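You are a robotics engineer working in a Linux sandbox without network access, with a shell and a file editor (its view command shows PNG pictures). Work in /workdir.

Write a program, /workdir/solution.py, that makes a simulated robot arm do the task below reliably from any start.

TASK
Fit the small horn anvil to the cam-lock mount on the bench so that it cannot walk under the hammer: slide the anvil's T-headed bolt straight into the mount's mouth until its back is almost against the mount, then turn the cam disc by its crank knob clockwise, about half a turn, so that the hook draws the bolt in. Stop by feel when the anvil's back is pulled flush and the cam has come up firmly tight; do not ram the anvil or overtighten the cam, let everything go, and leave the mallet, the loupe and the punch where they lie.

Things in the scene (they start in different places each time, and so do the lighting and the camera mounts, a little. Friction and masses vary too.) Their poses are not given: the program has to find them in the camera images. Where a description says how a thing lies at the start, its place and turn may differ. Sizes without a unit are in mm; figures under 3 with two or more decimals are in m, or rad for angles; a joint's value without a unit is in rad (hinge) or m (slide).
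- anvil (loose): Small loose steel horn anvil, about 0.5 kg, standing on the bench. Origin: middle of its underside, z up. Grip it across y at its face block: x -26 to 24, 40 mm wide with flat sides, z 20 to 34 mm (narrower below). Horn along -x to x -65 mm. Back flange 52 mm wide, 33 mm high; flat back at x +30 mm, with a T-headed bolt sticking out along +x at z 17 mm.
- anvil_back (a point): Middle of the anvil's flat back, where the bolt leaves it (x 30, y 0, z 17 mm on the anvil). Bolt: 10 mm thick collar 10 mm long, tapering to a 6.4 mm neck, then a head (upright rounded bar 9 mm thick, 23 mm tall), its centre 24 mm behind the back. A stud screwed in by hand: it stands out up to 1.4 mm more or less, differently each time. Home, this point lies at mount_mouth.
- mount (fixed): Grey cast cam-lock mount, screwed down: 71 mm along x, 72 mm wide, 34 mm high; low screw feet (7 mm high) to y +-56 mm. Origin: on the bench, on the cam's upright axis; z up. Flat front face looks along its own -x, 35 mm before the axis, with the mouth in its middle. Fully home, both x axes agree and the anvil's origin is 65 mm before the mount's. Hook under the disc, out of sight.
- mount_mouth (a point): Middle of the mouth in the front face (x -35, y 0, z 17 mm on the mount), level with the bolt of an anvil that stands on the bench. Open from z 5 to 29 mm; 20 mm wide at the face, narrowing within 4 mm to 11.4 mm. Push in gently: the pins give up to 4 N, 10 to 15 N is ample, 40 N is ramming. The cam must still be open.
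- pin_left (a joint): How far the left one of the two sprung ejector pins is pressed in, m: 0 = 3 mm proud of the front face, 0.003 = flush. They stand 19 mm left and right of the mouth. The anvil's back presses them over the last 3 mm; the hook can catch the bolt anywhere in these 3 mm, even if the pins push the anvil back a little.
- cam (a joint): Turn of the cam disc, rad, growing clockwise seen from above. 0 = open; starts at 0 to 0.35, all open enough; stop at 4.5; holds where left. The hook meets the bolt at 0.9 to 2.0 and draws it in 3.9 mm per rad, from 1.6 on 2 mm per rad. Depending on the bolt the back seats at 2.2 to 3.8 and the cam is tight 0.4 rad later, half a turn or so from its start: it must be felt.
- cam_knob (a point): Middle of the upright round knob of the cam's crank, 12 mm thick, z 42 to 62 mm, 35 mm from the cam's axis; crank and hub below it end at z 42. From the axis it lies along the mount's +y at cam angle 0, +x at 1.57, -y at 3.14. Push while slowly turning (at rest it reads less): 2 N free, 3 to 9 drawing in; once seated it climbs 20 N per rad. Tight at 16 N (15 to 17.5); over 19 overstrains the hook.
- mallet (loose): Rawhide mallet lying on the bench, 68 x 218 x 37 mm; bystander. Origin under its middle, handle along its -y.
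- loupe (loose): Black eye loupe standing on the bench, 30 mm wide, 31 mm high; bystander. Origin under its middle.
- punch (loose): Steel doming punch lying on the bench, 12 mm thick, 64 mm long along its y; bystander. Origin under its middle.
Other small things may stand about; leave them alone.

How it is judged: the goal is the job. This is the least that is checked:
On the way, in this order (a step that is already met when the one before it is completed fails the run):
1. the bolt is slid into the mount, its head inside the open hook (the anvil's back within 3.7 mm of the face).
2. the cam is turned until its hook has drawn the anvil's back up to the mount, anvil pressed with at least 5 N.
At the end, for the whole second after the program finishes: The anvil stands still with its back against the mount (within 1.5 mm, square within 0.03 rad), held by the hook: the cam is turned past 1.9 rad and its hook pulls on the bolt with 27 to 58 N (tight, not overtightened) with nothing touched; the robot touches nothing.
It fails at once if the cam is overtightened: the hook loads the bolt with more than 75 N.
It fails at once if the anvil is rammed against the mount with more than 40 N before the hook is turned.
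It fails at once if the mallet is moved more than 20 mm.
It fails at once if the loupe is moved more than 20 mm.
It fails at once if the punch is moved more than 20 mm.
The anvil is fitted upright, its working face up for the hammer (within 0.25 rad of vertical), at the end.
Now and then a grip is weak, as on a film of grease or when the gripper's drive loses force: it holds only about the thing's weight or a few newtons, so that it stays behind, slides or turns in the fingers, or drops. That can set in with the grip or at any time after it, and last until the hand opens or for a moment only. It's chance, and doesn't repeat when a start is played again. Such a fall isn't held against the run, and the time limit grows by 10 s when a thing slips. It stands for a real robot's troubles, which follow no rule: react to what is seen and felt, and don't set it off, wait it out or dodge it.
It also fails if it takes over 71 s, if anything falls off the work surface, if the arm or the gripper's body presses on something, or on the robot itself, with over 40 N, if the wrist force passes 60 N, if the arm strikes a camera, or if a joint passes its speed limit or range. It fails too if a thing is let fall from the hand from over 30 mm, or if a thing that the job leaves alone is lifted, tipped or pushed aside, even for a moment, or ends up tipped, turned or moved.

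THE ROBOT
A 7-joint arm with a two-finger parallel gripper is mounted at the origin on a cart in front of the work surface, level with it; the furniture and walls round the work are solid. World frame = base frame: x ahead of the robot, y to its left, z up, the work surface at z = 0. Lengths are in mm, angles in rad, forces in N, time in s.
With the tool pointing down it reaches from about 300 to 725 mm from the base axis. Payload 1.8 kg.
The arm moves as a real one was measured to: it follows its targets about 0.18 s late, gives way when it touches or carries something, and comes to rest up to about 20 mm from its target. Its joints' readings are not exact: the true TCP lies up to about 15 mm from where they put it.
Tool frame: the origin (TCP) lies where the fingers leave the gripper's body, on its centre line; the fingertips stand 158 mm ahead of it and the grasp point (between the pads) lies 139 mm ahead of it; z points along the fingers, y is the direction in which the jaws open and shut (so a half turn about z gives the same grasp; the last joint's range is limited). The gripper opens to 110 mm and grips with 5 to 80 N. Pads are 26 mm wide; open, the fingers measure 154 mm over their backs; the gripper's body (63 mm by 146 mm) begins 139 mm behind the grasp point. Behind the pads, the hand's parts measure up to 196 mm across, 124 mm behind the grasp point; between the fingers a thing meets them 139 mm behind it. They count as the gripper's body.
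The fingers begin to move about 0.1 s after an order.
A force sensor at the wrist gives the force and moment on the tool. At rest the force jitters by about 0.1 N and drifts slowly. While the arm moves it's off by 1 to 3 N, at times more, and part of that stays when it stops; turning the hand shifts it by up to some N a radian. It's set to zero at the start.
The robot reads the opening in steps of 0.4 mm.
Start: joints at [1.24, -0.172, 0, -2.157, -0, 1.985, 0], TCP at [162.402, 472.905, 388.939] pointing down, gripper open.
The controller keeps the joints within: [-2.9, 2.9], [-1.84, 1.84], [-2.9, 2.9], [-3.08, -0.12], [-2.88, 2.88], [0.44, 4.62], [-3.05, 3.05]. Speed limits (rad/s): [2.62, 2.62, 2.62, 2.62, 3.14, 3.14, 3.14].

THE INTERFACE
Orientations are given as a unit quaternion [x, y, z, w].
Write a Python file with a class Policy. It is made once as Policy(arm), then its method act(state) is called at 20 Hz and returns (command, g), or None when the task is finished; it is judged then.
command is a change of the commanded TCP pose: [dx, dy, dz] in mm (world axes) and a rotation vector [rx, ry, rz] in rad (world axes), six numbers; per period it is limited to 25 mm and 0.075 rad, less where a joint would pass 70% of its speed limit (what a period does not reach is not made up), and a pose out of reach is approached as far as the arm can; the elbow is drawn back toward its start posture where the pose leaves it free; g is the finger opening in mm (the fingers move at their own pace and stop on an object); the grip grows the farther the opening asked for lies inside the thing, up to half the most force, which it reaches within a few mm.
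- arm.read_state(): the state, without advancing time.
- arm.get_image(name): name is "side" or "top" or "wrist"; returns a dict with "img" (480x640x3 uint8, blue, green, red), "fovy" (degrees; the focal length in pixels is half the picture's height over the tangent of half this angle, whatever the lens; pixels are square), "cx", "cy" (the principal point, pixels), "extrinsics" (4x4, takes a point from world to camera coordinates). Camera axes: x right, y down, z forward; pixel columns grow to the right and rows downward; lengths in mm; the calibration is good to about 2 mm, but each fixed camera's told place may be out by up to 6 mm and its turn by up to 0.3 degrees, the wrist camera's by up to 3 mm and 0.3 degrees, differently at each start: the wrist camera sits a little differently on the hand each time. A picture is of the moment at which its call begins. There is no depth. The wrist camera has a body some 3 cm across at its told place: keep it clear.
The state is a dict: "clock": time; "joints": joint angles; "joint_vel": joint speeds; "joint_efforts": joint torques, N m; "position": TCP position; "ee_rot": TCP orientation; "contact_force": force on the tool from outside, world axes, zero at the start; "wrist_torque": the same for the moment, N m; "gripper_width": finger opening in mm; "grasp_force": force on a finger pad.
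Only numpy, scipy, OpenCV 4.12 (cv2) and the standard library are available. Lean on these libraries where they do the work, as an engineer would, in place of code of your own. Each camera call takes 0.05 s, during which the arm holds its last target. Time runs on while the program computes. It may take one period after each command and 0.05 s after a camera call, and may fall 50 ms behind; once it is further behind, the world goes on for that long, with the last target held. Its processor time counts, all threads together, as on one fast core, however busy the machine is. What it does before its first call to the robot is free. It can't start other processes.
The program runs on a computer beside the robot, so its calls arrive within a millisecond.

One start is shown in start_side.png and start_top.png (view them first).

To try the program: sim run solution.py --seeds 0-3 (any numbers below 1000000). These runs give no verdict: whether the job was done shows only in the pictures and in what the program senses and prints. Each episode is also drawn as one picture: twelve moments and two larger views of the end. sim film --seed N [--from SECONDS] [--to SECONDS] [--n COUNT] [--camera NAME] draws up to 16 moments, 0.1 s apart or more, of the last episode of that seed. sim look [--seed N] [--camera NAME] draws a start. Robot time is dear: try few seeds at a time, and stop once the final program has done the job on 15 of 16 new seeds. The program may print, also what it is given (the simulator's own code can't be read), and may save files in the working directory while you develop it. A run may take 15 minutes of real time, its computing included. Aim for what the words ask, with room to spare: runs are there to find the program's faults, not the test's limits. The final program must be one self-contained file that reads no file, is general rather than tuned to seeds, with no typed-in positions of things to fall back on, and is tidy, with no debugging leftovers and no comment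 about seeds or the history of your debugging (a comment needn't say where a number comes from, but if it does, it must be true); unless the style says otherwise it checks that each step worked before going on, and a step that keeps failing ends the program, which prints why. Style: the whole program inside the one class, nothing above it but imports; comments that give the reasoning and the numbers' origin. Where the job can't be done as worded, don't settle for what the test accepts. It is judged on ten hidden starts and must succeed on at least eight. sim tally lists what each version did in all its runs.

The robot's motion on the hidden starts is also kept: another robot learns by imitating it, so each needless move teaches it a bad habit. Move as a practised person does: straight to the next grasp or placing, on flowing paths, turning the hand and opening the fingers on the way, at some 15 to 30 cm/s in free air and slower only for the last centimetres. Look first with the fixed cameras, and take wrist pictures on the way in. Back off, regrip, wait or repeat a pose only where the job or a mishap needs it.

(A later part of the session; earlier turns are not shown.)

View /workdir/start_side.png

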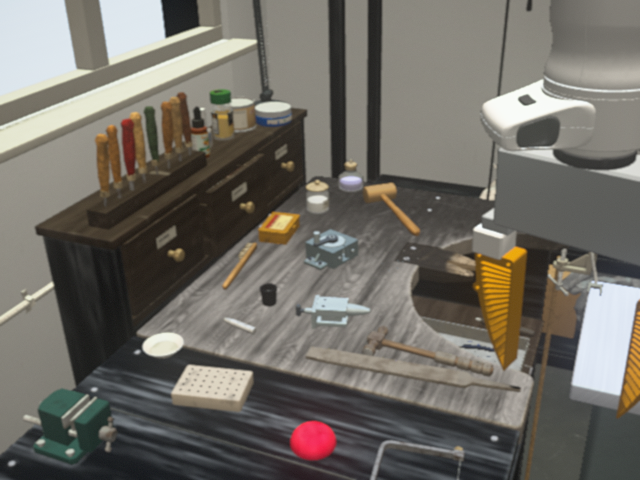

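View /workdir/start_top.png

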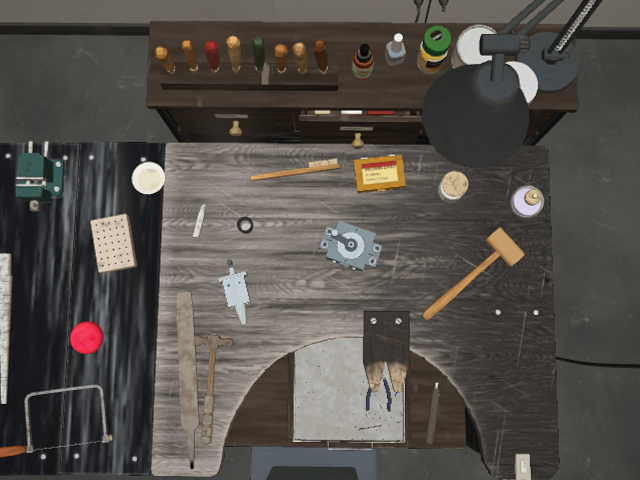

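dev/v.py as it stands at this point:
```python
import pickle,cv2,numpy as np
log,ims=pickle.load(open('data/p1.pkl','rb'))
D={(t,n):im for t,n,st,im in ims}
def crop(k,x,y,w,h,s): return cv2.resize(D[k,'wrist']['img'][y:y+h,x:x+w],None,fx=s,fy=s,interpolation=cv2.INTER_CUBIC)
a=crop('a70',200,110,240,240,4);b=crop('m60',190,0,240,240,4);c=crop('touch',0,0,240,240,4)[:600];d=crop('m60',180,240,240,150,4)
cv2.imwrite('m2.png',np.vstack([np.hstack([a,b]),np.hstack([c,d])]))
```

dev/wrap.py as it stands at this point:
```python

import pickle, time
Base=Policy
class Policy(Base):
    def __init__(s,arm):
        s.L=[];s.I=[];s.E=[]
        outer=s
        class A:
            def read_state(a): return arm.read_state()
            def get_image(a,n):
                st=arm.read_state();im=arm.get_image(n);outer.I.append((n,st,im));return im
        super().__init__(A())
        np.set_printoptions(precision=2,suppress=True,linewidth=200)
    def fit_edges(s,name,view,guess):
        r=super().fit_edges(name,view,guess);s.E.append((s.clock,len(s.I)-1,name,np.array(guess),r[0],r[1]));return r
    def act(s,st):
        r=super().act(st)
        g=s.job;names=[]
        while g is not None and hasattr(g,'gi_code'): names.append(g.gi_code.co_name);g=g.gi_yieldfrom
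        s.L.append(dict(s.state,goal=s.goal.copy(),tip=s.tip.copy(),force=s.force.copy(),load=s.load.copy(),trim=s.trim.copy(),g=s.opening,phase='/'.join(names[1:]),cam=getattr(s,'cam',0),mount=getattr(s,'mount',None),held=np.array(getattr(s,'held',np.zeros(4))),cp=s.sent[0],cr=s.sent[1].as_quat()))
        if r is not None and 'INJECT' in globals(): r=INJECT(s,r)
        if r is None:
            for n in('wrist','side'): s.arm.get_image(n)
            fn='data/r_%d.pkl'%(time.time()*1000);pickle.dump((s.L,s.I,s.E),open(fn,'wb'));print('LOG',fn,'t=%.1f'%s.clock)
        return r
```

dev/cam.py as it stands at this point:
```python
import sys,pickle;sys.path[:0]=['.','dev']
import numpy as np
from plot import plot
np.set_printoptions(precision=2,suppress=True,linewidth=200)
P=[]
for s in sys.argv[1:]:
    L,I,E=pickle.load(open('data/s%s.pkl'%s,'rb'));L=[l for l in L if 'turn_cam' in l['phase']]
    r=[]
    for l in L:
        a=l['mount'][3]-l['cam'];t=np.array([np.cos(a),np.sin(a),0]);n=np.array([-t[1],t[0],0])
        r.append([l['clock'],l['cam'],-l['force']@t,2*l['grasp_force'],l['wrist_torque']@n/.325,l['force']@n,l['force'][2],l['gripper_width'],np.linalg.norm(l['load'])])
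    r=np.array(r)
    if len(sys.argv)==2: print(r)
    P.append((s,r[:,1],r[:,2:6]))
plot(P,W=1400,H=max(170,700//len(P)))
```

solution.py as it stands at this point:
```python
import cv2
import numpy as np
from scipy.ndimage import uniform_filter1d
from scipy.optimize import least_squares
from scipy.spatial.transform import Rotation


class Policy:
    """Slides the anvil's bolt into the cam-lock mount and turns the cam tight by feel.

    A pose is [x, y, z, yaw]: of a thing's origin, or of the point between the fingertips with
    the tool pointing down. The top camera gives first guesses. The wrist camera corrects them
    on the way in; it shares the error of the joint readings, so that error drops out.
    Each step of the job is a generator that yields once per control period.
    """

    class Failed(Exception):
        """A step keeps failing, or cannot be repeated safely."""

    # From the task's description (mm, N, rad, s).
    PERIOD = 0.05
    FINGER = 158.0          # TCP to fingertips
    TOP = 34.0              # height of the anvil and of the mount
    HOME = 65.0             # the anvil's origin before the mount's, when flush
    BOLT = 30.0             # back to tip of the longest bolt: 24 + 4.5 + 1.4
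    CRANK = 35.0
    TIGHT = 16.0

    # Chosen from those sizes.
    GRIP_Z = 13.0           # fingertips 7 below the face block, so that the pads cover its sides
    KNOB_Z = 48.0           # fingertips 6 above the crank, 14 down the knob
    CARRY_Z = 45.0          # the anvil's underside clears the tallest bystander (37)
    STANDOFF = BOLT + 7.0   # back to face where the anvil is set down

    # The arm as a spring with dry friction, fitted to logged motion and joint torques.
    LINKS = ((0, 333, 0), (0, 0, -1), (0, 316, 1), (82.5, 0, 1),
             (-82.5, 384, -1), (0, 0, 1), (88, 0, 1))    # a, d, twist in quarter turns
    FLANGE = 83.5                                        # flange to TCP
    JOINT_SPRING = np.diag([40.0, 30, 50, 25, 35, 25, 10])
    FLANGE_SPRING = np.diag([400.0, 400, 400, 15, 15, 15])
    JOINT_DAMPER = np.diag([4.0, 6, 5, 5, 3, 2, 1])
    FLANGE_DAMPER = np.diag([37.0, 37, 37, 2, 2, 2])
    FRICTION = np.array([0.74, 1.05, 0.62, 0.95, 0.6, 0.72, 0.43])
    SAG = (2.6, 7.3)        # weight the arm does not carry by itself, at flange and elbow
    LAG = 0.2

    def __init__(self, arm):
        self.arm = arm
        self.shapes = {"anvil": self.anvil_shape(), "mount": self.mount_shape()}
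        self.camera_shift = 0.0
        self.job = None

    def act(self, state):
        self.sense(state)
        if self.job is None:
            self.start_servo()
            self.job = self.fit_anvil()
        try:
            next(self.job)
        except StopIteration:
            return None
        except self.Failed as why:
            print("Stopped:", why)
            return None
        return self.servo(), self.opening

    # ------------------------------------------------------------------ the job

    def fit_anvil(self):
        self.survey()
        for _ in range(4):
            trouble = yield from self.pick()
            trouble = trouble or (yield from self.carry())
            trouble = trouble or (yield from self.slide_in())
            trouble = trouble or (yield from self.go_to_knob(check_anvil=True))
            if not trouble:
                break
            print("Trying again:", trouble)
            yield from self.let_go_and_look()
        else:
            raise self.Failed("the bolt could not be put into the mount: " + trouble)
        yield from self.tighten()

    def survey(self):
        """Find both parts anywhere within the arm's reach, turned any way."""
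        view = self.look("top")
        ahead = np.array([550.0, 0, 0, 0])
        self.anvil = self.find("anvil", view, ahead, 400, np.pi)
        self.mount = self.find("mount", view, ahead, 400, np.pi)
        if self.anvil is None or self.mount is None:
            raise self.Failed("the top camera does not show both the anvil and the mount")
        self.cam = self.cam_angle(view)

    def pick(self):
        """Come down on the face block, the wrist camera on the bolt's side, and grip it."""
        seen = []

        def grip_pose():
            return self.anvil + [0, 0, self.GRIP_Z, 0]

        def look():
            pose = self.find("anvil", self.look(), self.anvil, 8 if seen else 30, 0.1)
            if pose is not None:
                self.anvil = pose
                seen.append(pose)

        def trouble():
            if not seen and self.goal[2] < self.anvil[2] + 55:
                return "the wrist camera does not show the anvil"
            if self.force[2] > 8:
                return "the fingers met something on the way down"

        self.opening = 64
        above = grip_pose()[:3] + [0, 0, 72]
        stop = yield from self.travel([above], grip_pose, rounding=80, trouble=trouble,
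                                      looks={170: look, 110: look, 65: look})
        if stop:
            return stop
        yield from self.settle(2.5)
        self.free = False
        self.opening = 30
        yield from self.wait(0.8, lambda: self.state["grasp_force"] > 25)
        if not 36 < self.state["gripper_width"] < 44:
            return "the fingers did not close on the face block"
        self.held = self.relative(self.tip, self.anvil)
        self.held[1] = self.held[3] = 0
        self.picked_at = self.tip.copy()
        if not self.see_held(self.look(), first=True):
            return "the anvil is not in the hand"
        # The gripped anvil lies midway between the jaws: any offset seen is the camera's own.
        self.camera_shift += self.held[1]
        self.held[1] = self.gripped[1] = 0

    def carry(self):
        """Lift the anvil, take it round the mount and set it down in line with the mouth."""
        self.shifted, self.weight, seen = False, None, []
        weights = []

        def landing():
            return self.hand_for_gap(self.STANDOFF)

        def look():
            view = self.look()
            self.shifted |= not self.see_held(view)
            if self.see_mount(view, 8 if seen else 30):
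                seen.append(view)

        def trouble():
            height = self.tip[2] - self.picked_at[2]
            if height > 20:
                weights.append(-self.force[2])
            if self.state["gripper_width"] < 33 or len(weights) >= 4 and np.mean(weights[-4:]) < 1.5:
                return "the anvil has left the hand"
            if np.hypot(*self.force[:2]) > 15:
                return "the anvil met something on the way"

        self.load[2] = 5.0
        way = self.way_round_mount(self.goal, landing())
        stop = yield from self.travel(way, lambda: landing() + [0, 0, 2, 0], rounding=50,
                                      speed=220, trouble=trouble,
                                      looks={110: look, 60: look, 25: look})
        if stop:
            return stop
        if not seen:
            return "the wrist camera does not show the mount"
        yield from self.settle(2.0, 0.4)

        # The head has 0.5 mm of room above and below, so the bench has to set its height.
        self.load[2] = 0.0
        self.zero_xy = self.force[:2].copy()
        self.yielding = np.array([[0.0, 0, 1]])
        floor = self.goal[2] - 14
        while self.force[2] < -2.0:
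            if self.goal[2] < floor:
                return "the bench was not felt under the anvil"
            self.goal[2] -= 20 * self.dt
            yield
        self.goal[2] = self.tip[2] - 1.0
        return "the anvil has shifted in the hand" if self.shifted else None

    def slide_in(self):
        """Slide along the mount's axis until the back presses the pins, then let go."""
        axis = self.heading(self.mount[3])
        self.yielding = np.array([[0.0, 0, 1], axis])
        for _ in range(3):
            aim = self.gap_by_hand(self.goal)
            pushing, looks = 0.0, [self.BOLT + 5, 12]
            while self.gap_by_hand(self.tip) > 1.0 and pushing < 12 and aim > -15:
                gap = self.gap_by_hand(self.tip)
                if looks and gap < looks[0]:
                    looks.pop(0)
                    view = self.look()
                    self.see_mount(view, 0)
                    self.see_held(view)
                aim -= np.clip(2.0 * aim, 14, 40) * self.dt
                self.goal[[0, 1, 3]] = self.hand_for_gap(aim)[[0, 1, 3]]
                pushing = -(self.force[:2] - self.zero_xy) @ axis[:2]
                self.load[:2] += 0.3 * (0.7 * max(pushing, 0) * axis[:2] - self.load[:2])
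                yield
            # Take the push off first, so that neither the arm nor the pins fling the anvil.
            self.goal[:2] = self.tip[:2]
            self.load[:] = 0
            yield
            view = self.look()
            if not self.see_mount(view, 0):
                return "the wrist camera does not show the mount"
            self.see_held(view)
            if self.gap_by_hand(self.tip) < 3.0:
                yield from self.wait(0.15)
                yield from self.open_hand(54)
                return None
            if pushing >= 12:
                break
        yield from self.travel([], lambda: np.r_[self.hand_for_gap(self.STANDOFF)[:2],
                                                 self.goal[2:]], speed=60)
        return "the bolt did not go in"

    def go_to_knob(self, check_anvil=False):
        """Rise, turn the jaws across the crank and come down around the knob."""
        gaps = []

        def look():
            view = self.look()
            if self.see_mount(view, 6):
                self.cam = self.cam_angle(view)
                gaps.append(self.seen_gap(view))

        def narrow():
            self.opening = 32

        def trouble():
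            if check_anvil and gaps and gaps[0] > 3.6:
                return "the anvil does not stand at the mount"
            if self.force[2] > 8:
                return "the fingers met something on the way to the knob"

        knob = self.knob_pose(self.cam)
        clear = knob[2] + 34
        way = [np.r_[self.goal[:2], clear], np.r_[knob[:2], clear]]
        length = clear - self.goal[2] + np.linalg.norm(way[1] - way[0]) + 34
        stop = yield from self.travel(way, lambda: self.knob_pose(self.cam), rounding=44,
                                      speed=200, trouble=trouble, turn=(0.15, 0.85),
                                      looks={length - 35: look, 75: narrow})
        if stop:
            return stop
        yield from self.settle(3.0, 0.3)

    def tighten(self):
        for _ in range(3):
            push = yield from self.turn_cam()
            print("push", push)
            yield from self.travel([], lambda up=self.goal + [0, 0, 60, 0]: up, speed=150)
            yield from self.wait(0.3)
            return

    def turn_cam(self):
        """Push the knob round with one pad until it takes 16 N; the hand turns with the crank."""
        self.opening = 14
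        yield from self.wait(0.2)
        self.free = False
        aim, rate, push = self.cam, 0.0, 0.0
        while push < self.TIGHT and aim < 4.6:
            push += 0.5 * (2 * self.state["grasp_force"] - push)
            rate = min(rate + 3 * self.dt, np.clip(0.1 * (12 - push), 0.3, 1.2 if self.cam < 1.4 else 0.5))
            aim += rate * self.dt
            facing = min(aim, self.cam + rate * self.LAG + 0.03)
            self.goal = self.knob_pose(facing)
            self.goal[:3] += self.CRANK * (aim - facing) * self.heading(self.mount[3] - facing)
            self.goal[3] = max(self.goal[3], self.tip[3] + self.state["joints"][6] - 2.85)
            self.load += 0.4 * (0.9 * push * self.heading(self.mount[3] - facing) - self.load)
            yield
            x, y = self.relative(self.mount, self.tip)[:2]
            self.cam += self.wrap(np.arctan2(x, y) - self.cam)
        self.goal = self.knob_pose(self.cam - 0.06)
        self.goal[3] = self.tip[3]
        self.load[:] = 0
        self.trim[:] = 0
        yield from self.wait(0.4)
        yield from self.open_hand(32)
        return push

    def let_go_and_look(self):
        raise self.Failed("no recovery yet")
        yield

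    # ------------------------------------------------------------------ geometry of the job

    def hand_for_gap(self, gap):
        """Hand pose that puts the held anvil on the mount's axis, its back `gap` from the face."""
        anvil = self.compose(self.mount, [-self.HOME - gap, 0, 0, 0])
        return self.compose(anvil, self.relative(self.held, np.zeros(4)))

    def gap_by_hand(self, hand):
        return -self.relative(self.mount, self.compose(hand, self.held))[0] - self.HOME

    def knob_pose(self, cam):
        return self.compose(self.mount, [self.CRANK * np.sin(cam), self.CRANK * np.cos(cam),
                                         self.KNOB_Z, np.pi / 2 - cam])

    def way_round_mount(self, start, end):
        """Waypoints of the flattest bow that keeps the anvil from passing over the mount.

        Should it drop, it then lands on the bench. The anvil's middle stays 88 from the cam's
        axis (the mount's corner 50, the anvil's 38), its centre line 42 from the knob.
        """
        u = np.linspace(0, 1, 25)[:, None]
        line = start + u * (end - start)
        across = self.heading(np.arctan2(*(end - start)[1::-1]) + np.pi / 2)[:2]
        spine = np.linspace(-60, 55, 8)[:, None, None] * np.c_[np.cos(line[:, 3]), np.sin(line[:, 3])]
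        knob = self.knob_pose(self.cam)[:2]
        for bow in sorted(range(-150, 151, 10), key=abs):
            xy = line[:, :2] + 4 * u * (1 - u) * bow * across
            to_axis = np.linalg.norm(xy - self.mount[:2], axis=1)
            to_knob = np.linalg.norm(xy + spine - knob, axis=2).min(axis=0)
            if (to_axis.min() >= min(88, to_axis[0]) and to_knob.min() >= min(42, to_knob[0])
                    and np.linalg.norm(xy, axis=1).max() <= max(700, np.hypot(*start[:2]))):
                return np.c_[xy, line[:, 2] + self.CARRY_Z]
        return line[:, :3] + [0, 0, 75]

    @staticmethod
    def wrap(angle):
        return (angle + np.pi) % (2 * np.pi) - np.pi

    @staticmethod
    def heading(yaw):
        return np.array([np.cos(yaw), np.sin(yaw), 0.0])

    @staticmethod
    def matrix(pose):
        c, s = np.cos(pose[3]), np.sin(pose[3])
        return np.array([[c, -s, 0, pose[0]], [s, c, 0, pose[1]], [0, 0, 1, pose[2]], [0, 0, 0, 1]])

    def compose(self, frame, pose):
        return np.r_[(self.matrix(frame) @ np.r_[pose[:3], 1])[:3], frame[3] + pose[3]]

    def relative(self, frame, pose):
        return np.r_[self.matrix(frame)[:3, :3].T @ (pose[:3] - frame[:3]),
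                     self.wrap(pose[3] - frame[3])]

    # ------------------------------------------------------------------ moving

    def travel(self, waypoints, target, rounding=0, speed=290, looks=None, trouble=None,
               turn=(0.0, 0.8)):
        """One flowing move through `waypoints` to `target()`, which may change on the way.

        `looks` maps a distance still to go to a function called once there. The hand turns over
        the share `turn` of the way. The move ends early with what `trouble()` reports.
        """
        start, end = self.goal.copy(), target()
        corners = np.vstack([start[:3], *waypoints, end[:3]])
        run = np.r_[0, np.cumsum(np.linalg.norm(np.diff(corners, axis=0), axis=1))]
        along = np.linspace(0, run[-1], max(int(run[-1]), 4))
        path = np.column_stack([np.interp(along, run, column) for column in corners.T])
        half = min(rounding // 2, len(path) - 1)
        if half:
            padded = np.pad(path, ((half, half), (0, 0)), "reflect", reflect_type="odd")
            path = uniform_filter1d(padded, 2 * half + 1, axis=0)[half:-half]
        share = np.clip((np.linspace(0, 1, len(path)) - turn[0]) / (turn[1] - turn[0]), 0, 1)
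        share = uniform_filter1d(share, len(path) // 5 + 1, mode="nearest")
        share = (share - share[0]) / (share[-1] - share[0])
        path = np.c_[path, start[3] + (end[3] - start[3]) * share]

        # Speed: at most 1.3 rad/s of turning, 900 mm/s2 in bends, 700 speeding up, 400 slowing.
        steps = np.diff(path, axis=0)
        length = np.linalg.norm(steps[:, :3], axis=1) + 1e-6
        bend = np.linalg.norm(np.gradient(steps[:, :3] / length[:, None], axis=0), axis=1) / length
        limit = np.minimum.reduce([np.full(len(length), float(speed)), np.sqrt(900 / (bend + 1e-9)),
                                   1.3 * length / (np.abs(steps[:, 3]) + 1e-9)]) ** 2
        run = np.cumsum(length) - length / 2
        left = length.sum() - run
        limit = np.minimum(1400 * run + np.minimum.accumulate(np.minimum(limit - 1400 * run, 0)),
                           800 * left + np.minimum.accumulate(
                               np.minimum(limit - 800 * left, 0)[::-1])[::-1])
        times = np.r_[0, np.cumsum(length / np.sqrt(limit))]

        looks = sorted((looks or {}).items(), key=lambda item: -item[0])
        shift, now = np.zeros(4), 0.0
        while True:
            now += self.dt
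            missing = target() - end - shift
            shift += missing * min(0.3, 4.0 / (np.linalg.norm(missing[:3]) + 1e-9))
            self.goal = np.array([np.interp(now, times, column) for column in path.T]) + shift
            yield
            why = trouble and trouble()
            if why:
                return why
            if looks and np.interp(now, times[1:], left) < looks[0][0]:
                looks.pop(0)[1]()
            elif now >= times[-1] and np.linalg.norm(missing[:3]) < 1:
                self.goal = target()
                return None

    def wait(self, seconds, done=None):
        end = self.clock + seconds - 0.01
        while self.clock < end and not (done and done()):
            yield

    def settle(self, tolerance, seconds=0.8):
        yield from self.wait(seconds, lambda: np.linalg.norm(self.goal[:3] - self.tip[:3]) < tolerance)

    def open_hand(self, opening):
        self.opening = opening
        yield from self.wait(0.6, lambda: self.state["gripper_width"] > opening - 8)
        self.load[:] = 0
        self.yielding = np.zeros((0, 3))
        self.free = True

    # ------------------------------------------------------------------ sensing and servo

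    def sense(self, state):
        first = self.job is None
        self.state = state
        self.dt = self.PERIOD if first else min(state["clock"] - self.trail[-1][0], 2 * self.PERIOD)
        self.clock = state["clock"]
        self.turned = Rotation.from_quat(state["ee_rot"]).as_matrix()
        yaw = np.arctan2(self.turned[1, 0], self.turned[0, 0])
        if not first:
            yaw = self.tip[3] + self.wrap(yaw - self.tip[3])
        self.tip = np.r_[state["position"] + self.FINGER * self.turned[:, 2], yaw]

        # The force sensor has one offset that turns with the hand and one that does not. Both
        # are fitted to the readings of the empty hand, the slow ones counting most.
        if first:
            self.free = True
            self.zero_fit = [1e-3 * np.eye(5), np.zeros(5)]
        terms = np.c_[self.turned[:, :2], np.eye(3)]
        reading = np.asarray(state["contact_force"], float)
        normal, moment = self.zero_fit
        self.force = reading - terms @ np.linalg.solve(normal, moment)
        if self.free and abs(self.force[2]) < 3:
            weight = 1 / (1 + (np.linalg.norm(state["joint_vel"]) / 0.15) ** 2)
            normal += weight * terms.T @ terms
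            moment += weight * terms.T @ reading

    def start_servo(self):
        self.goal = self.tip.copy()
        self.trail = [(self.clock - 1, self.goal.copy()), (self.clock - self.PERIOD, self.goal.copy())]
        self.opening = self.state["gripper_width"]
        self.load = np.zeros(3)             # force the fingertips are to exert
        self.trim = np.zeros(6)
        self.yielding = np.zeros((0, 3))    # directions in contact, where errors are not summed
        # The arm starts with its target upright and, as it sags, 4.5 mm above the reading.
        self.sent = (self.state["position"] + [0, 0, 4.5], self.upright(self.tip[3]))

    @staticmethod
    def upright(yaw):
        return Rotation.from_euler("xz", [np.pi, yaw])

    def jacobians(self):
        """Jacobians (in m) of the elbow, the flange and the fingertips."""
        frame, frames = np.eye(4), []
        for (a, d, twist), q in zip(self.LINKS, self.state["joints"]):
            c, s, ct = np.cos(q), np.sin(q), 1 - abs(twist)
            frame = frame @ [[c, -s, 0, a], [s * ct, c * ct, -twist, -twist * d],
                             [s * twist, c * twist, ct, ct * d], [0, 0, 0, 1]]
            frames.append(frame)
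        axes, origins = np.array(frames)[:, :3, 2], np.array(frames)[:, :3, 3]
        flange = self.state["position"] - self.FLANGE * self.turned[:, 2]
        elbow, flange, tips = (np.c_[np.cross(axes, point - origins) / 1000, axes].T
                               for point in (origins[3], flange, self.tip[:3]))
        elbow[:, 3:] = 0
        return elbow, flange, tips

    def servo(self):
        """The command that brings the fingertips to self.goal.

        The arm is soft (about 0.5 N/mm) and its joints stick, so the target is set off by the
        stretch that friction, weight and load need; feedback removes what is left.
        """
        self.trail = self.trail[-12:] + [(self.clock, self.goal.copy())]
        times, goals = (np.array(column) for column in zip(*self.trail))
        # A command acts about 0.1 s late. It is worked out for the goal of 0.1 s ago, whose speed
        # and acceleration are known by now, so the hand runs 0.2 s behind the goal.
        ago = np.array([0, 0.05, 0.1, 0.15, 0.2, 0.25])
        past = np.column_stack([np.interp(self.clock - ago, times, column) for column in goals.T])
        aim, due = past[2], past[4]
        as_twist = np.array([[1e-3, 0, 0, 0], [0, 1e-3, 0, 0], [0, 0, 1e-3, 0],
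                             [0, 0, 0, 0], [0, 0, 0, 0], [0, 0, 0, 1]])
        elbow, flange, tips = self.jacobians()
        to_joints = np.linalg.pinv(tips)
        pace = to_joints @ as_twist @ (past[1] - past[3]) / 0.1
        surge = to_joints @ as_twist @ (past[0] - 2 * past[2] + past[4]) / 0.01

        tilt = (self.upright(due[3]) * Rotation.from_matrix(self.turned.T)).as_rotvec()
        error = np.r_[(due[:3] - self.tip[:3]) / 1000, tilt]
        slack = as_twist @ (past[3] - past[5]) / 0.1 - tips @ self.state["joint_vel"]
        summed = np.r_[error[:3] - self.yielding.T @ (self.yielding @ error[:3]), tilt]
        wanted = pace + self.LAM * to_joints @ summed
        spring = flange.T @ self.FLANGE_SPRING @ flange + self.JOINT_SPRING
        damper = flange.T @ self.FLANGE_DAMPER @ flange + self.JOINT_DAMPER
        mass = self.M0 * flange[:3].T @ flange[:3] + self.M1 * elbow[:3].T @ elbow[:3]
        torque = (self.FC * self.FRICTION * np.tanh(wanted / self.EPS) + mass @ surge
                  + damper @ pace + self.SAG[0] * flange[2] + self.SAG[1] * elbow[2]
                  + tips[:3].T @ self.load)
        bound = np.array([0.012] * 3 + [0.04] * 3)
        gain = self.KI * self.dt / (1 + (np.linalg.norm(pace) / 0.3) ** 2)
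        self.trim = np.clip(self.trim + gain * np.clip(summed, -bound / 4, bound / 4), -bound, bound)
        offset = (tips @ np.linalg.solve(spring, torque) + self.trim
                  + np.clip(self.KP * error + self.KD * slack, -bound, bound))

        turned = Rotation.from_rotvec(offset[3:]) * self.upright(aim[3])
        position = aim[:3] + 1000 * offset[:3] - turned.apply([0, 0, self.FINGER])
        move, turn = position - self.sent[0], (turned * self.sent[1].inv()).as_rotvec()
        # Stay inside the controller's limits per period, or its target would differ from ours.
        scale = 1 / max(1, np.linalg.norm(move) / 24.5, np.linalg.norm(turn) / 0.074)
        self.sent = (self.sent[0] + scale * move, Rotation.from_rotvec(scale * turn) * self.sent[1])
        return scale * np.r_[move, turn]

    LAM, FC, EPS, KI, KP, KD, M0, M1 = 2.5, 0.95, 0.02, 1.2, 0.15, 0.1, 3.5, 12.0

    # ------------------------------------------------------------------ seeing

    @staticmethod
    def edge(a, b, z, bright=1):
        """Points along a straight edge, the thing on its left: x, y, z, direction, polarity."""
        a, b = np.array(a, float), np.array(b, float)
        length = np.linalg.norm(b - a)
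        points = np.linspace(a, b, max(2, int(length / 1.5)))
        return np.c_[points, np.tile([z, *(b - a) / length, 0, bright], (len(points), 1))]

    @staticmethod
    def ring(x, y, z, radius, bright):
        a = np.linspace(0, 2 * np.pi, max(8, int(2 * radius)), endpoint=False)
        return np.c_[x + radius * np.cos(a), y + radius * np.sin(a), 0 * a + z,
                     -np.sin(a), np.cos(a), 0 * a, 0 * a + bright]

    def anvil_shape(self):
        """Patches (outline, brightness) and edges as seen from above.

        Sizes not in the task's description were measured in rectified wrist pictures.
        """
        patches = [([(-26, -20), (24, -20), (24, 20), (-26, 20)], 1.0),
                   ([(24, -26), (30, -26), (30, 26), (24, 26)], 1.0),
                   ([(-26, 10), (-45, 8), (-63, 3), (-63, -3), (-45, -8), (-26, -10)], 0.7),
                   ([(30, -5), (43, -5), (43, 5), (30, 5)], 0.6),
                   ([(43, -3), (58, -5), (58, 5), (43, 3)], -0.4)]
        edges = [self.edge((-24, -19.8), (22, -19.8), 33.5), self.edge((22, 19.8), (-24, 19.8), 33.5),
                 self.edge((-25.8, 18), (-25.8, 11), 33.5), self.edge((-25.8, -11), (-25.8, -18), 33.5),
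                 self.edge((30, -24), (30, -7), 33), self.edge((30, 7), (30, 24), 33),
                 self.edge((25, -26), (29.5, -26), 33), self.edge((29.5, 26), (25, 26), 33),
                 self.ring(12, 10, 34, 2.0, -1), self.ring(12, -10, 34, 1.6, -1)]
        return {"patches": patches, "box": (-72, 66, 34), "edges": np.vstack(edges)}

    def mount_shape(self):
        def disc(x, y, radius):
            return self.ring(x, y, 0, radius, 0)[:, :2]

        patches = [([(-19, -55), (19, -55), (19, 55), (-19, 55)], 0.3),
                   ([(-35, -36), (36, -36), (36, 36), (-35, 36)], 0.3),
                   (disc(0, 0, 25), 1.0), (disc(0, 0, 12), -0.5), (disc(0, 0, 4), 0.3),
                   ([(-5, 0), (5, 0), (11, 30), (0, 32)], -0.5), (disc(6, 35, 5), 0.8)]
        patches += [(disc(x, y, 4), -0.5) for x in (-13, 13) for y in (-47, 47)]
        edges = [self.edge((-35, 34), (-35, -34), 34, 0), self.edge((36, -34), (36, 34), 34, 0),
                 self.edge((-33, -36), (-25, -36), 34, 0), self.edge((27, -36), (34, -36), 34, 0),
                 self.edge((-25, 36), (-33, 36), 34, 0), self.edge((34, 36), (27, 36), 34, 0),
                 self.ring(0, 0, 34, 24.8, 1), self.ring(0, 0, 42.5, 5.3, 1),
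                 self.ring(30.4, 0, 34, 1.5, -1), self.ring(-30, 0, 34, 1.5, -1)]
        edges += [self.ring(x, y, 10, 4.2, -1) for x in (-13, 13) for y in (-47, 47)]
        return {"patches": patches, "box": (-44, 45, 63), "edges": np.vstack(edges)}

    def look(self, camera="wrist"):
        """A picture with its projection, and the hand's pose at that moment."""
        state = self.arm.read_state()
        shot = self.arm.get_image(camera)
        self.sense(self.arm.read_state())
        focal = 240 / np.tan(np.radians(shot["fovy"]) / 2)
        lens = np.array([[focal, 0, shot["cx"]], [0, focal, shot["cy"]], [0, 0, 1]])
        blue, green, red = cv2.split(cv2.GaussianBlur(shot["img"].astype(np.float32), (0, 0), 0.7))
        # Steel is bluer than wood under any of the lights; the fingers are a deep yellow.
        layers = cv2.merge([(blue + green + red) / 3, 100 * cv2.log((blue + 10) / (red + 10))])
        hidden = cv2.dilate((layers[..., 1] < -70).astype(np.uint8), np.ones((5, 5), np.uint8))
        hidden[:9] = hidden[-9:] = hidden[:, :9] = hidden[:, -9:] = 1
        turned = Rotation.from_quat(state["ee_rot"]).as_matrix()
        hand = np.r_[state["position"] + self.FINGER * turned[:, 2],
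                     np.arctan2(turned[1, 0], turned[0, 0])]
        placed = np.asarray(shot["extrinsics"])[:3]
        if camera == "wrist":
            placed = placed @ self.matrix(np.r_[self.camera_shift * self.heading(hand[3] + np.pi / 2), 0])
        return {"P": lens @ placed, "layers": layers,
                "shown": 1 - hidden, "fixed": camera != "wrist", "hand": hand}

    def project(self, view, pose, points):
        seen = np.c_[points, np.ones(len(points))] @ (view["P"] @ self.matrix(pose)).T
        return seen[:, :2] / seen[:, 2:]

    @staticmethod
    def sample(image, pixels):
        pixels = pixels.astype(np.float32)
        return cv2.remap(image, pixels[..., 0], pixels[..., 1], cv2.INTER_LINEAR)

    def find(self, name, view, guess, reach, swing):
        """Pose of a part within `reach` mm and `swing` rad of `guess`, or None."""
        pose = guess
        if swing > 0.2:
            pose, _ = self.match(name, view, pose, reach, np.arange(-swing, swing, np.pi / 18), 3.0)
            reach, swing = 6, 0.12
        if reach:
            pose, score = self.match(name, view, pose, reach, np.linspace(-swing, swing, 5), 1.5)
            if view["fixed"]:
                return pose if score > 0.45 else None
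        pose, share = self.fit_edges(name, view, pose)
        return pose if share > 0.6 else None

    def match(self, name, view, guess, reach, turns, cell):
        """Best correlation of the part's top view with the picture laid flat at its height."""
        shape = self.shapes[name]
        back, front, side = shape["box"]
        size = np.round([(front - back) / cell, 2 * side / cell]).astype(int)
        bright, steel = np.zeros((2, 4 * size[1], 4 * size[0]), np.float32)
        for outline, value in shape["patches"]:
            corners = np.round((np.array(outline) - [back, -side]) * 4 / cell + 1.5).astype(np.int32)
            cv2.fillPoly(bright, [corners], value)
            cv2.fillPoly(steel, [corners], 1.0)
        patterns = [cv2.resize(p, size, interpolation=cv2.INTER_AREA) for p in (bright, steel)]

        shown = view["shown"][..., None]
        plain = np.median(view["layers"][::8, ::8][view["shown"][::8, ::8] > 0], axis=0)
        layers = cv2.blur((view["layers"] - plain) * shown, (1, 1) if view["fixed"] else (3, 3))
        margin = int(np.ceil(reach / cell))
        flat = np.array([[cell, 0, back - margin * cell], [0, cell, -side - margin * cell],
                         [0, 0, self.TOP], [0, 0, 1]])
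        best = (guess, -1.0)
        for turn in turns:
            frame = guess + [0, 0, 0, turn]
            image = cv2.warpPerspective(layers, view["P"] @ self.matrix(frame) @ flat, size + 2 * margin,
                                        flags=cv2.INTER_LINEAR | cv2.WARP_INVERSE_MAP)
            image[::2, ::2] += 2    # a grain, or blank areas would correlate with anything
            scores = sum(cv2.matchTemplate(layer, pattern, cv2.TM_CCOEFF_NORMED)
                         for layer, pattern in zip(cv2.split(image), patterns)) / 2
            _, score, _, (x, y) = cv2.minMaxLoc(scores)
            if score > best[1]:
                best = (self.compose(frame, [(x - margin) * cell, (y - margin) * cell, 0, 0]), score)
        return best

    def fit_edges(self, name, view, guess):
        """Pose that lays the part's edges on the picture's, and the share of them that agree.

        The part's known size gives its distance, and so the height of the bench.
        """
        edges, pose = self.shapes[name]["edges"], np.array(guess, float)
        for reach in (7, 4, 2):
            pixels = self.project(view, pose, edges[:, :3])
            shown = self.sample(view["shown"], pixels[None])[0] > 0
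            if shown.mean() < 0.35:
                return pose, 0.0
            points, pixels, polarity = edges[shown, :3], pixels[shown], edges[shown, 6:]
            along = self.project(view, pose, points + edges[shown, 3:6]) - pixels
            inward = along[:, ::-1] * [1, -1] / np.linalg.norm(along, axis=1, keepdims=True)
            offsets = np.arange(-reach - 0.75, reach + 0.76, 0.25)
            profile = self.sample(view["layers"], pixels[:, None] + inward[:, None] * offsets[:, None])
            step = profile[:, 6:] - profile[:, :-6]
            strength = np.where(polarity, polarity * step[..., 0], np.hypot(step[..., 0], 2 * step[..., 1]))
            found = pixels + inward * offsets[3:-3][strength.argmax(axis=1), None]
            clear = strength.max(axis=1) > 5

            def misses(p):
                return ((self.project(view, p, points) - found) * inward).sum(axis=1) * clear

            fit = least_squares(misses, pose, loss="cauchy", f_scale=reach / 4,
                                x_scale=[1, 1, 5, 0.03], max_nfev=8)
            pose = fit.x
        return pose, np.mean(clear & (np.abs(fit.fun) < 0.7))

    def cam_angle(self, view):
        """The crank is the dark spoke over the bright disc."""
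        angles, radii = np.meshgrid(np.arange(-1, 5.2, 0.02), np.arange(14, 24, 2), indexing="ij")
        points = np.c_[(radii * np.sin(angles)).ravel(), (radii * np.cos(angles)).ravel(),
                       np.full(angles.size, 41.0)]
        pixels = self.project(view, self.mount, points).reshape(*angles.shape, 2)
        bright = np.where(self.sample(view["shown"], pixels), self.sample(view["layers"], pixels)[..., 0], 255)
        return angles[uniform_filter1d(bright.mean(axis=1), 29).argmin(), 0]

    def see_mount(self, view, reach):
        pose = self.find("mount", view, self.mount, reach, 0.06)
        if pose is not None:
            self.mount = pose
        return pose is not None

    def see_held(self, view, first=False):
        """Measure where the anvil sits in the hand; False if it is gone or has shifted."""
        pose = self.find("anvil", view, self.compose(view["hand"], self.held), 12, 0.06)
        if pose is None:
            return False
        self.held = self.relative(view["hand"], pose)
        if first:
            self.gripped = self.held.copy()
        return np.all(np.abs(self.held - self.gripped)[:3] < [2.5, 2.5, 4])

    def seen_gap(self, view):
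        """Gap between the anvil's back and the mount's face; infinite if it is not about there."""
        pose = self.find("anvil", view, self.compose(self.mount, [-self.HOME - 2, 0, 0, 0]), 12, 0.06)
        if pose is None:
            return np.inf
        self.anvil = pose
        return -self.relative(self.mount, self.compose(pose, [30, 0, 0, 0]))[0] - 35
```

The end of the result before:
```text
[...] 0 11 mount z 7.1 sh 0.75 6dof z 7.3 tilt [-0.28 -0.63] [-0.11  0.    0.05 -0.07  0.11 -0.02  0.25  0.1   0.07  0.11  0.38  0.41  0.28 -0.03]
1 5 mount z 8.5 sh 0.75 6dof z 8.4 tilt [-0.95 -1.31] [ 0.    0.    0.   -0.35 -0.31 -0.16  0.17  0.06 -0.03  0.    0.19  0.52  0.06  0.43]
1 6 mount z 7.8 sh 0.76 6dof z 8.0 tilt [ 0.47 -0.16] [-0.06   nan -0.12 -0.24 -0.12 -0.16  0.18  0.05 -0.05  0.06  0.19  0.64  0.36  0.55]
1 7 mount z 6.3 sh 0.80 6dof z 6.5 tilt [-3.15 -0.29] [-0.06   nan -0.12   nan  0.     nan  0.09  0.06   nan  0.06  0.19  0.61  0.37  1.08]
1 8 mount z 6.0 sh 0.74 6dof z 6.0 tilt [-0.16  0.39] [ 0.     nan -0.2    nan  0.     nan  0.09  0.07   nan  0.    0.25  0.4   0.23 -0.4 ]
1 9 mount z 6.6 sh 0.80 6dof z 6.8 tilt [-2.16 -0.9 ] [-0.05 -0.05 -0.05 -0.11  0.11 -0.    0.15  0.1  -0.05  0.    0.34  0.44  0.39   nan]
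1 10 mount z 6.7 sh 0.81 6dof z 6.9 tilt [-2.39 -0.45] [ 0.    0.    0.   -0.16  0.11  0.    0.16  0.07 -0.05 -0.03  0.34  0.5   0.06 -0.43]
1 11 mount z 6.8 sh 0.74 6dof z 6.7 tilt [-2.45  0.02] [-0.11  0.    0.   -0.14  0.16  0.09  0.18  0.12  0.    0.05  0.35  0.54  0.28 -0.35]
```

```bash
cd /workdir; cat > dev/v.py <<'E'
import pickle,cv2,numpy as np
L,I,E=pickle.load(open('data/s1.pkl','rb'))
for k in (1,2,3):
    im=I[k][2]['img'];g=cv2.GaussianBlur(im.astype(np.float32)[...,2],(0,0),1);pts=[]
    for y in range(5,270,3):
        r=g[y,:340];d=np.gradient(r);c=[x for x in range(12,330) if r[x-10:x-3].max()<75 and r[x+3:x+10].min()>95]
        if c: x=c[0]-2+np.argmax(d[c[0]-2:c[-1]+3]);x=x+.5*(d[x-1]-d[x+1])/(d[x-1]-2*d[x]+d[x+1]);pts.append((x,y))
    pts=np.array(pts);m=np.ones(len(pts),bool)
    for _ in range(4): c=np.polyfit(pts[m,1]-230,pts[m,0]-320,2);r=np.polyval(c,pts[:,1]-230)-pts[:,0]+320;m=abs(r)<max(.5,2*np.median(abs(r)))
    d=c[2]/np.hypot(1,c[1]);print(k,m.sum(),c,'k1~',c[0]/(1+c[1]**2)**1.5*482**2/d,r[m].std())
E
python3 dev/v.py
```

```text
1 61 [-2.95031444e-03 -3.38798243e-01 -1.82680382e+02] k1~ 3.365732898110413 31.207985919357597
2 58 [-4.66496421e-03 -1.54674532e+00 -1.80254268e+02] k1~ 1.7723401797675422 8.523841718729093
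3 88 [-5.95864319e-07 -1.32408312e-01 -1.59131932e+02] k1~ 0.0008549408344818324 0.1180779701631127
```

```bash
cd /workdir; python3 - <<'E'
s=open('solution.py').read()
a=s.index("    def fit_anvil(self):");b=s.index("    # ------------------------------------------------------------------ geometry of the job")
s=s[:a]+'''    def fit_anvil(self):
        self.survey()
        yield
        for _ in range(4):
            trouble = yield from self.pick()
            trouble = trouble or (yield from self.carry())
            trouble = trouble or (yield from self.slide_in())
            trouble = trouble or (yield from self.go_to_knob(check_anvil=True))
            if not trouble:
                break
            print("Taking a new grip:", trouble)
            yield from self.let_go_and_look()
        else:
            raise self.Failed("the bolt could not be put into the mount: " + trouble)

        for _ in range(3):
            trouble = trouble or (yield from self.turn_cam())
            yield from self.leave_knob(confirm=not trouble)
            if not trouble:
                return
            print("Going back to the knob:", trouble)
            trouble = yield from self.go_to_knob()
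        raise self.Failed("the cam could not be turned tight")

    def survey(self):
        """Find both parts anywhere within the arm's reach, turned any way."""
        view = self.look("top")
        self.anvil = self.find("anvil", view, self.AHEAD, 400, np.pi)
        self.mount = self.find("mount", view, self.AHEAD, 400, np.pi)
        if self.anvil is None or self.mount is None:
            raise self.Failed("the top camera does not show both the anvil and the mount")
        self.cam = self.cam_angle(view)

    def pick(self):
        """Come down on the face block, the wrist camera on the bolt's side, and grip it."""
        seen = False

        def grip_pose():
            return self.anvil + [0, 0, self.GRIP_Z, 0]

        def look():
            nonlocal seen
            pose = self.find("anvil", self.look(), self.anvil, 30, 0.1)
            if pose is not None:
                self.anvil, seen = pose, True

        def trouble():
            if not seen and self.goal[2] < self.anvil[2] + 50:
                return "the wrist camera does not show the anvil"
            if self.force[2] > 8:
                return "the fingers met something on the way down"

        # 12 mm of room on either side; wider would only come nearer to the bystanders.
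        self.opening = 64
        above = np.r_[self.anvil[:2], np.clip(self.goal[2], self.anvil[2] + 60, self.anvil[2] + 90)]
        stop = yield from self.travel([above], grip_pose, rounding=70, trouble=trouble,
                                      looks={130: look, 60: look})
        if stop:
            return stop
        yield from self.settle(2.5)
        self.free = False
        self.opening = 30
        yield from self.wait(0.5, lambda: self.state["grasp_force"] > 25)
        if not 35 < self.state["gripper_width"] < 44:
            return "the fingers did not close on the face block"
        self.held = self.relative(self.tip, self.anvil) * [1, 0, 1, 0]
        if not self.see_held(self.look()):
            return "the anvil is not in the hand"
        # The gripped anvil lies midway between the jaws, so any offset seen is the camera's own.
        self.camera_shift += self.held[1]
        self.held[1] = 0

    def carry(self):
        """Lift the anvil, take it round the mount and set it down in line with the mouth."""
        gripped, floor = self.held.copy(), self.tip[2]
        weights, seen, shifted = [], False, False

        def landing():
            return self.hand_for_gap(self.STANDOFF)

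        def look():
            nonlocal seen, shifted
            view = self.look()
            shifted = not self.see_held(view) or np.any(np.abs(self.held - gripped)[:3] > [2, 2, 3.5])
            seen |= self.see_mount(view, 30)

        def trouble():
            if self.tip[2] > floor + 8 and self.tip[2] > landing()[2] + 3:
                weights.append(-self.force[2])
                self.load[2] = np.mean([5.0] * 4 + weights)
            if self.state["gripper_width"] < 33 or len(weights) >= 4 and np.mean(weights[-4:]) < 1.5:
                return "the anvil has left the hand"
            if np.hypot(*self.force[:2]) > 15:
                return "the anvil met something on the way"

        self.load[2] = 5.0
        stop = yield from self.travel(self.way_round_mount(self.goal, landing()), landing,
                                      rounding=50, speed=220, trouble=trouble,
                                      looks={100: look, 40: look})
        if stop:
            return stop
        if not seen:
            return "the wrist camera does not show the mount"
        self.weight = self.load[2]
        if not (yield from self.set_down(15)):
            return "the bench was not felt under the anvil"
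        if shifted:
            return "the anvil has shifted in the hand"

    def set_down(self, depth):
        """Lower the anvil by up to `depth` until the bench takes half its weight."""
        floor = self.goal[2] - depth
        while self.force[2] < -self.weight / 2:
            if self.goal[2] < floor:
                return False
            self.goal[2] -= np.clip(2 * (self.goal[2] - floor - 12), 14, 100) * self.dt
            yield
        self.stay([2])
        return True

    def slide_in(self):
        """Slide along the mount's axis until the back presses the pins, then let go.

        The bolt's head has only 0.5 mm of room above and below, so the bench has to set its
        height: the anvil rests on it with about 3 N, which also keeps the drag small.
        """
        axis = self.heading(self.mount[3])
        self.yielding = np.array([[0.0, 0, 1], axis])
        self.load[2] -= 2.5
        view = self.look()
        self.see_mount(view, 0)
        self.see_held(view)
        for _ in range(3):
            aim, rate, push = self.gap_by_hand(self.goal), 0.0, 0.0
            while self.gap_by_hand(self.tip) > 1.5 and push < 12 and aim > -20:
                rate = min(rate + 200 * self.dt, np.clip(2.5 * aim, 14, 45))
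                aim -= rate * self.dt
                line = self.hand_for_gap(aim)
                self.goal[[0, 1, 3]] += 0.5 * (line - self.goal)[[0, 1, 3]]
                push += 0.5 * (-self.force @ axis - push)
                self.load[:2] += 0.3 * (0.7 * max(push, 0) * axis[:2] - self.load[:2])
                self.load[2] += 0.12 * np.clip(self.force[2] + self.weight - 3, -3, 3)
                yield
            # Take the push off before letting go, so that the pins cannot fling the anvil.
            self.stay([0, 1])
            self.load[:2] = 0
            yield
            view = self.look()
            if not (self.see_mount(view, 0) and self.see_held(view)):
                return "the wrist camera does not show the anvil at the mount"
            if self.gap_seen(view, self.compose(view["hand"], self.held)) < 3.0:
                yield from self.open_hand(54)
                return None
            if push >= 12:
                break
            # Short of the pins without resistance: the anvil has slid back in the fingers.
        back = np.r_[self.hand_for_gap(self.STANDOFF)[:2], self.goal[2:]]
        yield from self.travel([], lambda: back, speed=60)
        return "the bolt did not go in"

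    def let_go_and_look(self):
        """After a mishap: put down what is still held, lift clear and find the anvil again."""
        self.stay([0, 1, 2, 3])
        if self.state["gripper_width"] > 35 and not self.free and self.force[2] < -2.5:
            self.weight = self.load[2]
            yield from self.set_down(self.tip[2] + self.held[2] - self.mount[2] + 15)
        guess = self.anvil if self.free else np.r_[self.tip[:2], self.anvil[2], self.tip[3]]
        self.load[:] = 0
        yield from self.open_hand(64)
        for height, opening in ((70, 64), (140, 110)):
            self.opening = opening
            up = np.r_[self.goal[:2], max(self.goal[2], guess[2] + height), self.goal[3]]
            yield from self.travel([], lambda: up)
            yield from self.wait(0.15)
            pose = self.find("anvil", self.look(), guess, height, np.pi)
            if pose is None and height > 100:
                pose = self.find("anvil", self.look("top"), self.AHEAD, 400, np.pi)
            if pose is not None:
                self.anvil = pose
                yield
                return
        raise self.Failed("the anvil is not to be seen standing upright")

    def go_to_knob(self, check_anvil=False):
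        """Rise, turn the jaws across the crank and come down around the knob."""
        gap = None

        def look():
            nonlocal gap
            view = self.look()
            if self.see_mount(view, 10):
                self.cam = self.cam_angle(view)
            if check_anvil:
                gap = self.see_anvil_at_mount(view)

        def narrow():
            self.opening = 34

        def trouble():
            if gap is not None and gap > 3.5:
                return "the anvil does not stand at the mount"
            if self.force[2] > 8:
                return "the fingers met something on the way to the knob"

        # The fingertips cross 20 above the knob; rounding the corners takes some of that away.
        knob = self.knob_pose(self.cam)
        way = np.array([np.r_[self.goal[:2], max(knob[2] + 35, self.goal[2])], knob[:3] + [0, 0, 35]])
        length = np.linalg.norm(np.diff([self.goal[:3], *way, knob[:3]], axis=0), axis=1).sum()
        stop = yield from self.travel(way, lambda: self.knob_pose(self.cam), rounding=44,
                                      speed=200, trouble=trouble, turn=(0.15, 0.85),
                                      looks={length - 40: look, 70: narrow})
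        if stop:
            return stop
        yield from self.settle(4.0, 0.3)

    def turn_cam(self):
        """Push the knob round until it takes 16 N, the hand turning with the crank.

        The jaws close to 2 mm more than the knob, so that it finds its own place on the pad
        behind it and the arm cannot bind against the cam's bearing.
        """
        self.opening = 14
        self.free = False
        yield from self.wait(0.1)
        aim, rate, push = self.cam, 0.0, 0.0
        while push < self.TIGHT and aim < 5.0:
            rate = min(rate + 3 * self.dt, np.clip(0.1 * (12 - push), 0.3, 1.2 if self.cam < 1.4 else 0.5))
            aim += rate * self.dt
            # The hand faces the way the knob really goes; what it lags behind becomes push.
            facing = min(aim, self.cam + rate * self.LAG + 0.03)
            along = self.heading(self.mount[3] - facing)
            self.goal = self.knob_pose(facing) + np.r_[self.CRANK * (aim - facing) * along, 0]
            self.load += 0.4 * (0.9 * push * along - self.load)
            yield
            x, y = self.relative(self.mount, self.tip)[:2]
            self.cam += self.wrap(np.arctan2(x, y) - self.cam)
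            push += 0.5 * (self.push_on_knob() - push)
        self.stay([0, 1, 3])
        self.trim[:2] = 0
        for share in (0.6, 0.5, 0, 0, 0, 0):
            self.load *= share
            yield
        yield from self.open_hand(34)
        if push < self.TIGHT:
            return "the knob gave no resistance"
        if not 2.2 < self.cam < 4.45:
            raise self.Failed(f"the cam stopped at {self.cam:.1f} rad, where it cannot be tight")

    def push_on_knob(self):
        """Force along the knob's circle.

        With one pad loaded, the grasp force (the mean of both) is half the push across the jaws,
        free of the wrist sensor's offsets. The wrist adds the part along the pad, and stands in
        if it reads over 2 N more, as when the knob is not on the pad.
        """
        along, pad = self.heading(self.mount[3] - self.cam), self.turned[:, 0]
        by_pad = (2 * self.state["grasp_force"] * abs(self.turned[:, 1] @ along)
                  - (self.force @ pad) * (pad @ along))
        return max(by_pad, -self.force @ along - 2)

    def leave_knob(self, confirm):
        """Lift off, opening the hand so that the camera sees the work between the fingers."""
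        up = np.r_[self.goal[:2], self.mount[2] + 110, self.goal[3]]
        self.opening = 110
        yield from self.travel([], lambda: up, speed=200)
        yield from self.wait(0.15)
        view = self.look()
        if self.see_mount(view, 12):
            self.cam = self.cam_angle(view)
            gap = self.see_anvil_at_mount(view) if confirm else None
            if gap is not None and gap > 1.5:
                raise self.Failed(f"the cam is tight but the anvil stands {gap:.1f} mm off")

'''+s[b:]
s=s.replace("""    KNOB_Z = 48.0           # fingertips 6 above the crank, 14 down the knob""","""    KNOB_Z = 47.0           # fingertips 5 above the crank, 15 down the knob""")
s=s.replace("""    # The arm as a spring""","""    AHEAD = np.array([550.0, 0, 0, 0])      # middle of the search over all the arm can reach

    # The arm as a spring""")
s=s.replace("""        return self.compose(self.mount, [self.CRANK * np.sin(cam), self.CRANK * np.cos(cam),
                                         self.KNOB_Z, np.pi / 2 - cam])
""","""        \"\"\"Hand pose at the knob, jaws across the crank as far as the last joint allows.\"\"\"
        pose = self.compose(self.mount, [self.CRANK * np.sin(cam), self.CRANK * np.cos(cam),
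                                         self.KNOB_Z, np.pi / 2 - cam])
        pose[3] = max(pose[3], self.tip[3] + self.state["joints"][6] - 2.85)
        return pose
""")
s=s.replace("""    def open_hand(self""","""    def stay(self, axes):
        \"\"\"Make where the hand is its goal along these axes, as if it always had been.\"\"\"
        for goal in [self.goal] + [goal for _, goal in self.trail]:
            goal[axes] = self.tip[axes]

    def open_hand(self""")
a=s.index("        pose = guess\n        if swing > 0.2");b=s.index("    def match(self")
s=s[:a]+'''        if swing > 0.2:
            guess, _ = self.match(name, view, guess, reach, np.arange(-swing, swing, np.pi / 18), 3.0)
            guess[3] = self.wrap(guess[3])
            reach, swing = 6, 0.12
        turns = np.linspace(-swing, swing, 5)
        if view["fixed"]:
            pose, score = self.match(name, view, guess, reach, turns, 1.5)
            return pose if score > 0.5 else None
        pose, share = self.fit_edges(name, view, guess)
        if share < 0.8 and reach:
            other = self.fit_edges(name, view, self.match(name, view, guess, reach, turns, 1.5)[0])
            pose, share = max((pose, share), other, key=lambda fit: fit[1])
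        return pose if share > 0.6 else None

'''+s[b:]
s=s.replace("""        shown = view["shown"][..., None]
        plain = np.median(view["layers"][::8, ::8][view["shown"][::8, ::8] > 0], axis=0)
        layers = cv2.blur((view["layers"] - plain) * shown,""","""        shown = view["shown"].copy()
        if name == "anvil" and not view["fixed"]:   # the mount is steel too
            top = np.array([(-35, -36, 34), (36, -36, 34), (36, 36, 34), (-35, 36, 34)])
            cv2.fillPoly(shown, [self.project(view, self.mount, top).astype(np.int32)], 0)
        plain = np.median(view["layers"][::8, ::8][shown[::8, ::8] > 0], axis=0)
        layers = cv2.blur((view["layers"] - plain) * shown[..., None],""")
s=s.replace("""        return pose, np.mean(clear & (np.abs(fit.fun) < 0.7))
""","""        # Long edges still agree when slid along themselves, so both directions must fit.
        agree, lengthwise = clear & (np.abs(fit.fun) < 0.8), np.abs(edges[shown, 3]) > 0.7
        return pose, min(agree[group].sum() / max(group.sum(), 15) for group in (lengthwise, ~lengthwise))
""")
s=s.replace("34, 24.8, 1), self.ring(0, 0, 42.5, 5.3, 1)","34, 24.6, 1), self.ring(0, 0, 42.5, 5.2, 1)").replace("10, 4.2, -1)","10, 3.8, -1)")
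a=s.index("    def see_held(self")
s=s[:a]+'''    def see_held(self, view):
        """Measure where the anvil sits in the hand; False if it is not about there."""
        pose = self.find("anvil", view, self.compose(view["hand"], self.held), 14, 0.06)
        if pose is not None:
            self.held = self.relative(view["hand"], pose)
        return pose is not None

    def see_anvil_at_mount(self, view):
        """The gap that the anvil has been left with, or None if the picture does not show it."""
        pose = self.find("anvil", view, self.compose(self.mount, [-self.HOME - 1, 0, 0, 0]), 14, 0.06)
        if pose is None:
            return None
        self.anvil = pose
        return self.gap_seen(view, pose)

    def gap_seen(self, view, anvil):
        """Gap from the top of the anvil's back to the mount's face, both taken at one distance."""
        pixel = self.project(view, anvil, np.array([[30.0, 0, 33]]))[0]
        plane = view["P"] @ self.matrix(self.mount) @ [[1, 0, 0], [0, 1, 0], [0, 0, 33], [0, 0, 1]]
        x, _, w = np.linalg.solve(plane, np.r_[pixel, 1])
        return -35 - x / w
'''
open('solution.py','w').write(s)
s=open('dev/wrap.py').read()
s=s.replace("    def act(s,st):","""    def gap_seen(s,v,a):
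        g=super().gap_seen(v,a);print('%.2f gap %.2f  yaw %.3f cam %.2f'%(s.clock,g,s.wrap(a[3]-s.mount[3]),s.cam));return g
    def act(s,st):""")
open('dev/wrap.py','w').write(s)
E
cat > dev/refind.py <<'E'
import sys,pickle,time;sys.path[:0]=['.','dev']
import numpy as np,cv2
from solution import Policy
np.set_printoptions(precision=2,suppress=True,linewidth=220)
class A:
    def read_state(s): return s.st
    def get_image(s,n): return s.im
a=A();p=Policy(a);p.sense=lambda s:None;rng=np.random.default_rng(0)
for s in sys.argv[1:]:
    L,I,E=pickle.load(open('data/s%s.pkl'%s,'rb'));p.mount=[e for e in E if e[2]=='mount'][-1][4]
    for t,k,name,g,po,sh in E:
        if sh<.7: continue
        _,a.st,a.im=I[k];v=p.look();po,sh=p.fit_edges(name,v,po);o=[]
        for i in range(8):
            r=p.find(name,v,po+rng.uniform(-1,1,4)*[12,12,8,.05],20,.1);o.append('-' if r is None else '.' if np.abs(r-po)[:3].max()<1.5 else 'X%.0f'%np.abs(r-po)[:3].max())
        print(s,k,name,po,'%.2f'%sh,' '.join(o))
E
python3 dev/refind.py 0 1
```

```text
0 2 anvil [657.21  51.95   5.11  -0.31] 1.00 . . . . . . . .
0 3 anvil [655.89  51.98   3.98  -0.31] 0.99 . . . . . . . .
0 4 anvil [654.4   52.04   5.02  -0.31] 0.82 . . . . . . . .
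0 5 anvil [455.92  -6.01  42.51  -0.2 ] 0.85 . . . . . . . .
0 5 mount [516.15  65.96   5.66  -0.18] 0.71 . . . . . . . .
0 6 anvil [433.49  40.19  43.39  -0.18] 0.74 . . . . . . . .
0 6 mount [516.76  66.73   6.99  -0.18] 0.68 . . . . . . . .
0 7 anvil [422.32  71.97  45.58  -0.18] 0.81 . . . . . . . .
0 7 mount [516.94  67.1    7.33  -0.18] 0.71 . . . . . . . .
0 8 mount [516.99  68.28   7.01  -0.18] 0.68 . . . . . . . .
0 8 anvil [418.49  84.56   3.63  -0.18] 0.78 . . . . . . . .
0 9 mount [517.13  67.75   7.08  -0.18] 0.76 . . . . . . . .
0 9 anvil [441.96  82.68   3.53  -0.18] 0.88 . . . . . . . .
0 10 mount [517.26  67.51   7.3   -0.18] 0.72 . . . . . . . .
0 10 anvil [451.97  80.62   2.23  -0.18] 0.81 . . . . . . . .
0 11 mount [516.66  67.56   7.19  -0.18] 0.71 . . . . . . . .
1 1 anvil [527.82 148.42   6.53   0.17] 0.97 . . . . . . . .
1 2 anvil [527.56 147.9    5.86   0.18] 1.00 . . . . . . . .
1 3 anvil [526.79 146.99   3.34   0.18] 1.00 . . . . . . . .
1 4 anvil [525.35 148.37   3.85   0.18] 0.88 . . . . . . . .
1 5 anvil [517.16  38.03  44.94   0.17] 0.92 . . . . . . . .
1 5 mount [615.64 -56.84   8.73   0.15] 0.70 . . . . . . . .
1 6 anvil [513.32  -4.12  44.79   0.17] 0.85 . . . . . . . .
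1 6 mount [615.26 -57.32   8.41   0.15] 0.74 . . . . . . . .
1 7 anvil [514.69 -59.95  47.     0.15] 0.85 . . . . . . . .
1 7 mount [614.28 -57.79   7.14   0.15] 0.69 . . . . . . . .
1 8 mount [614.23 -57.16   6.89   0.16] 0.68 . . . . . . . .
1 8 anvil [518.02 -73.85   3.62   0.15] 0.88 . . . . . . . .
1 9 mount [614.31 -57.47   6.86   0.16] 0.74 . . . . . . . .
1 9 anvil [538.17 -68.88   4.21   0.16] 0.88 . . . . . . . .
1 10 mount [614.7  -57.68   6.99   0.16] 0.74 . . . . . . . .
1 10 anvil [549.29 -67.52   3.65   0.16] 0.88 . . . . . . . .
1 11 mount [614.23 -57.74   7.04   0.16] 0.76 . . . . . . . .
1 11 anvil [548.77 -67.63   3.75   0.16] 0.96 . . . . . . . .
```

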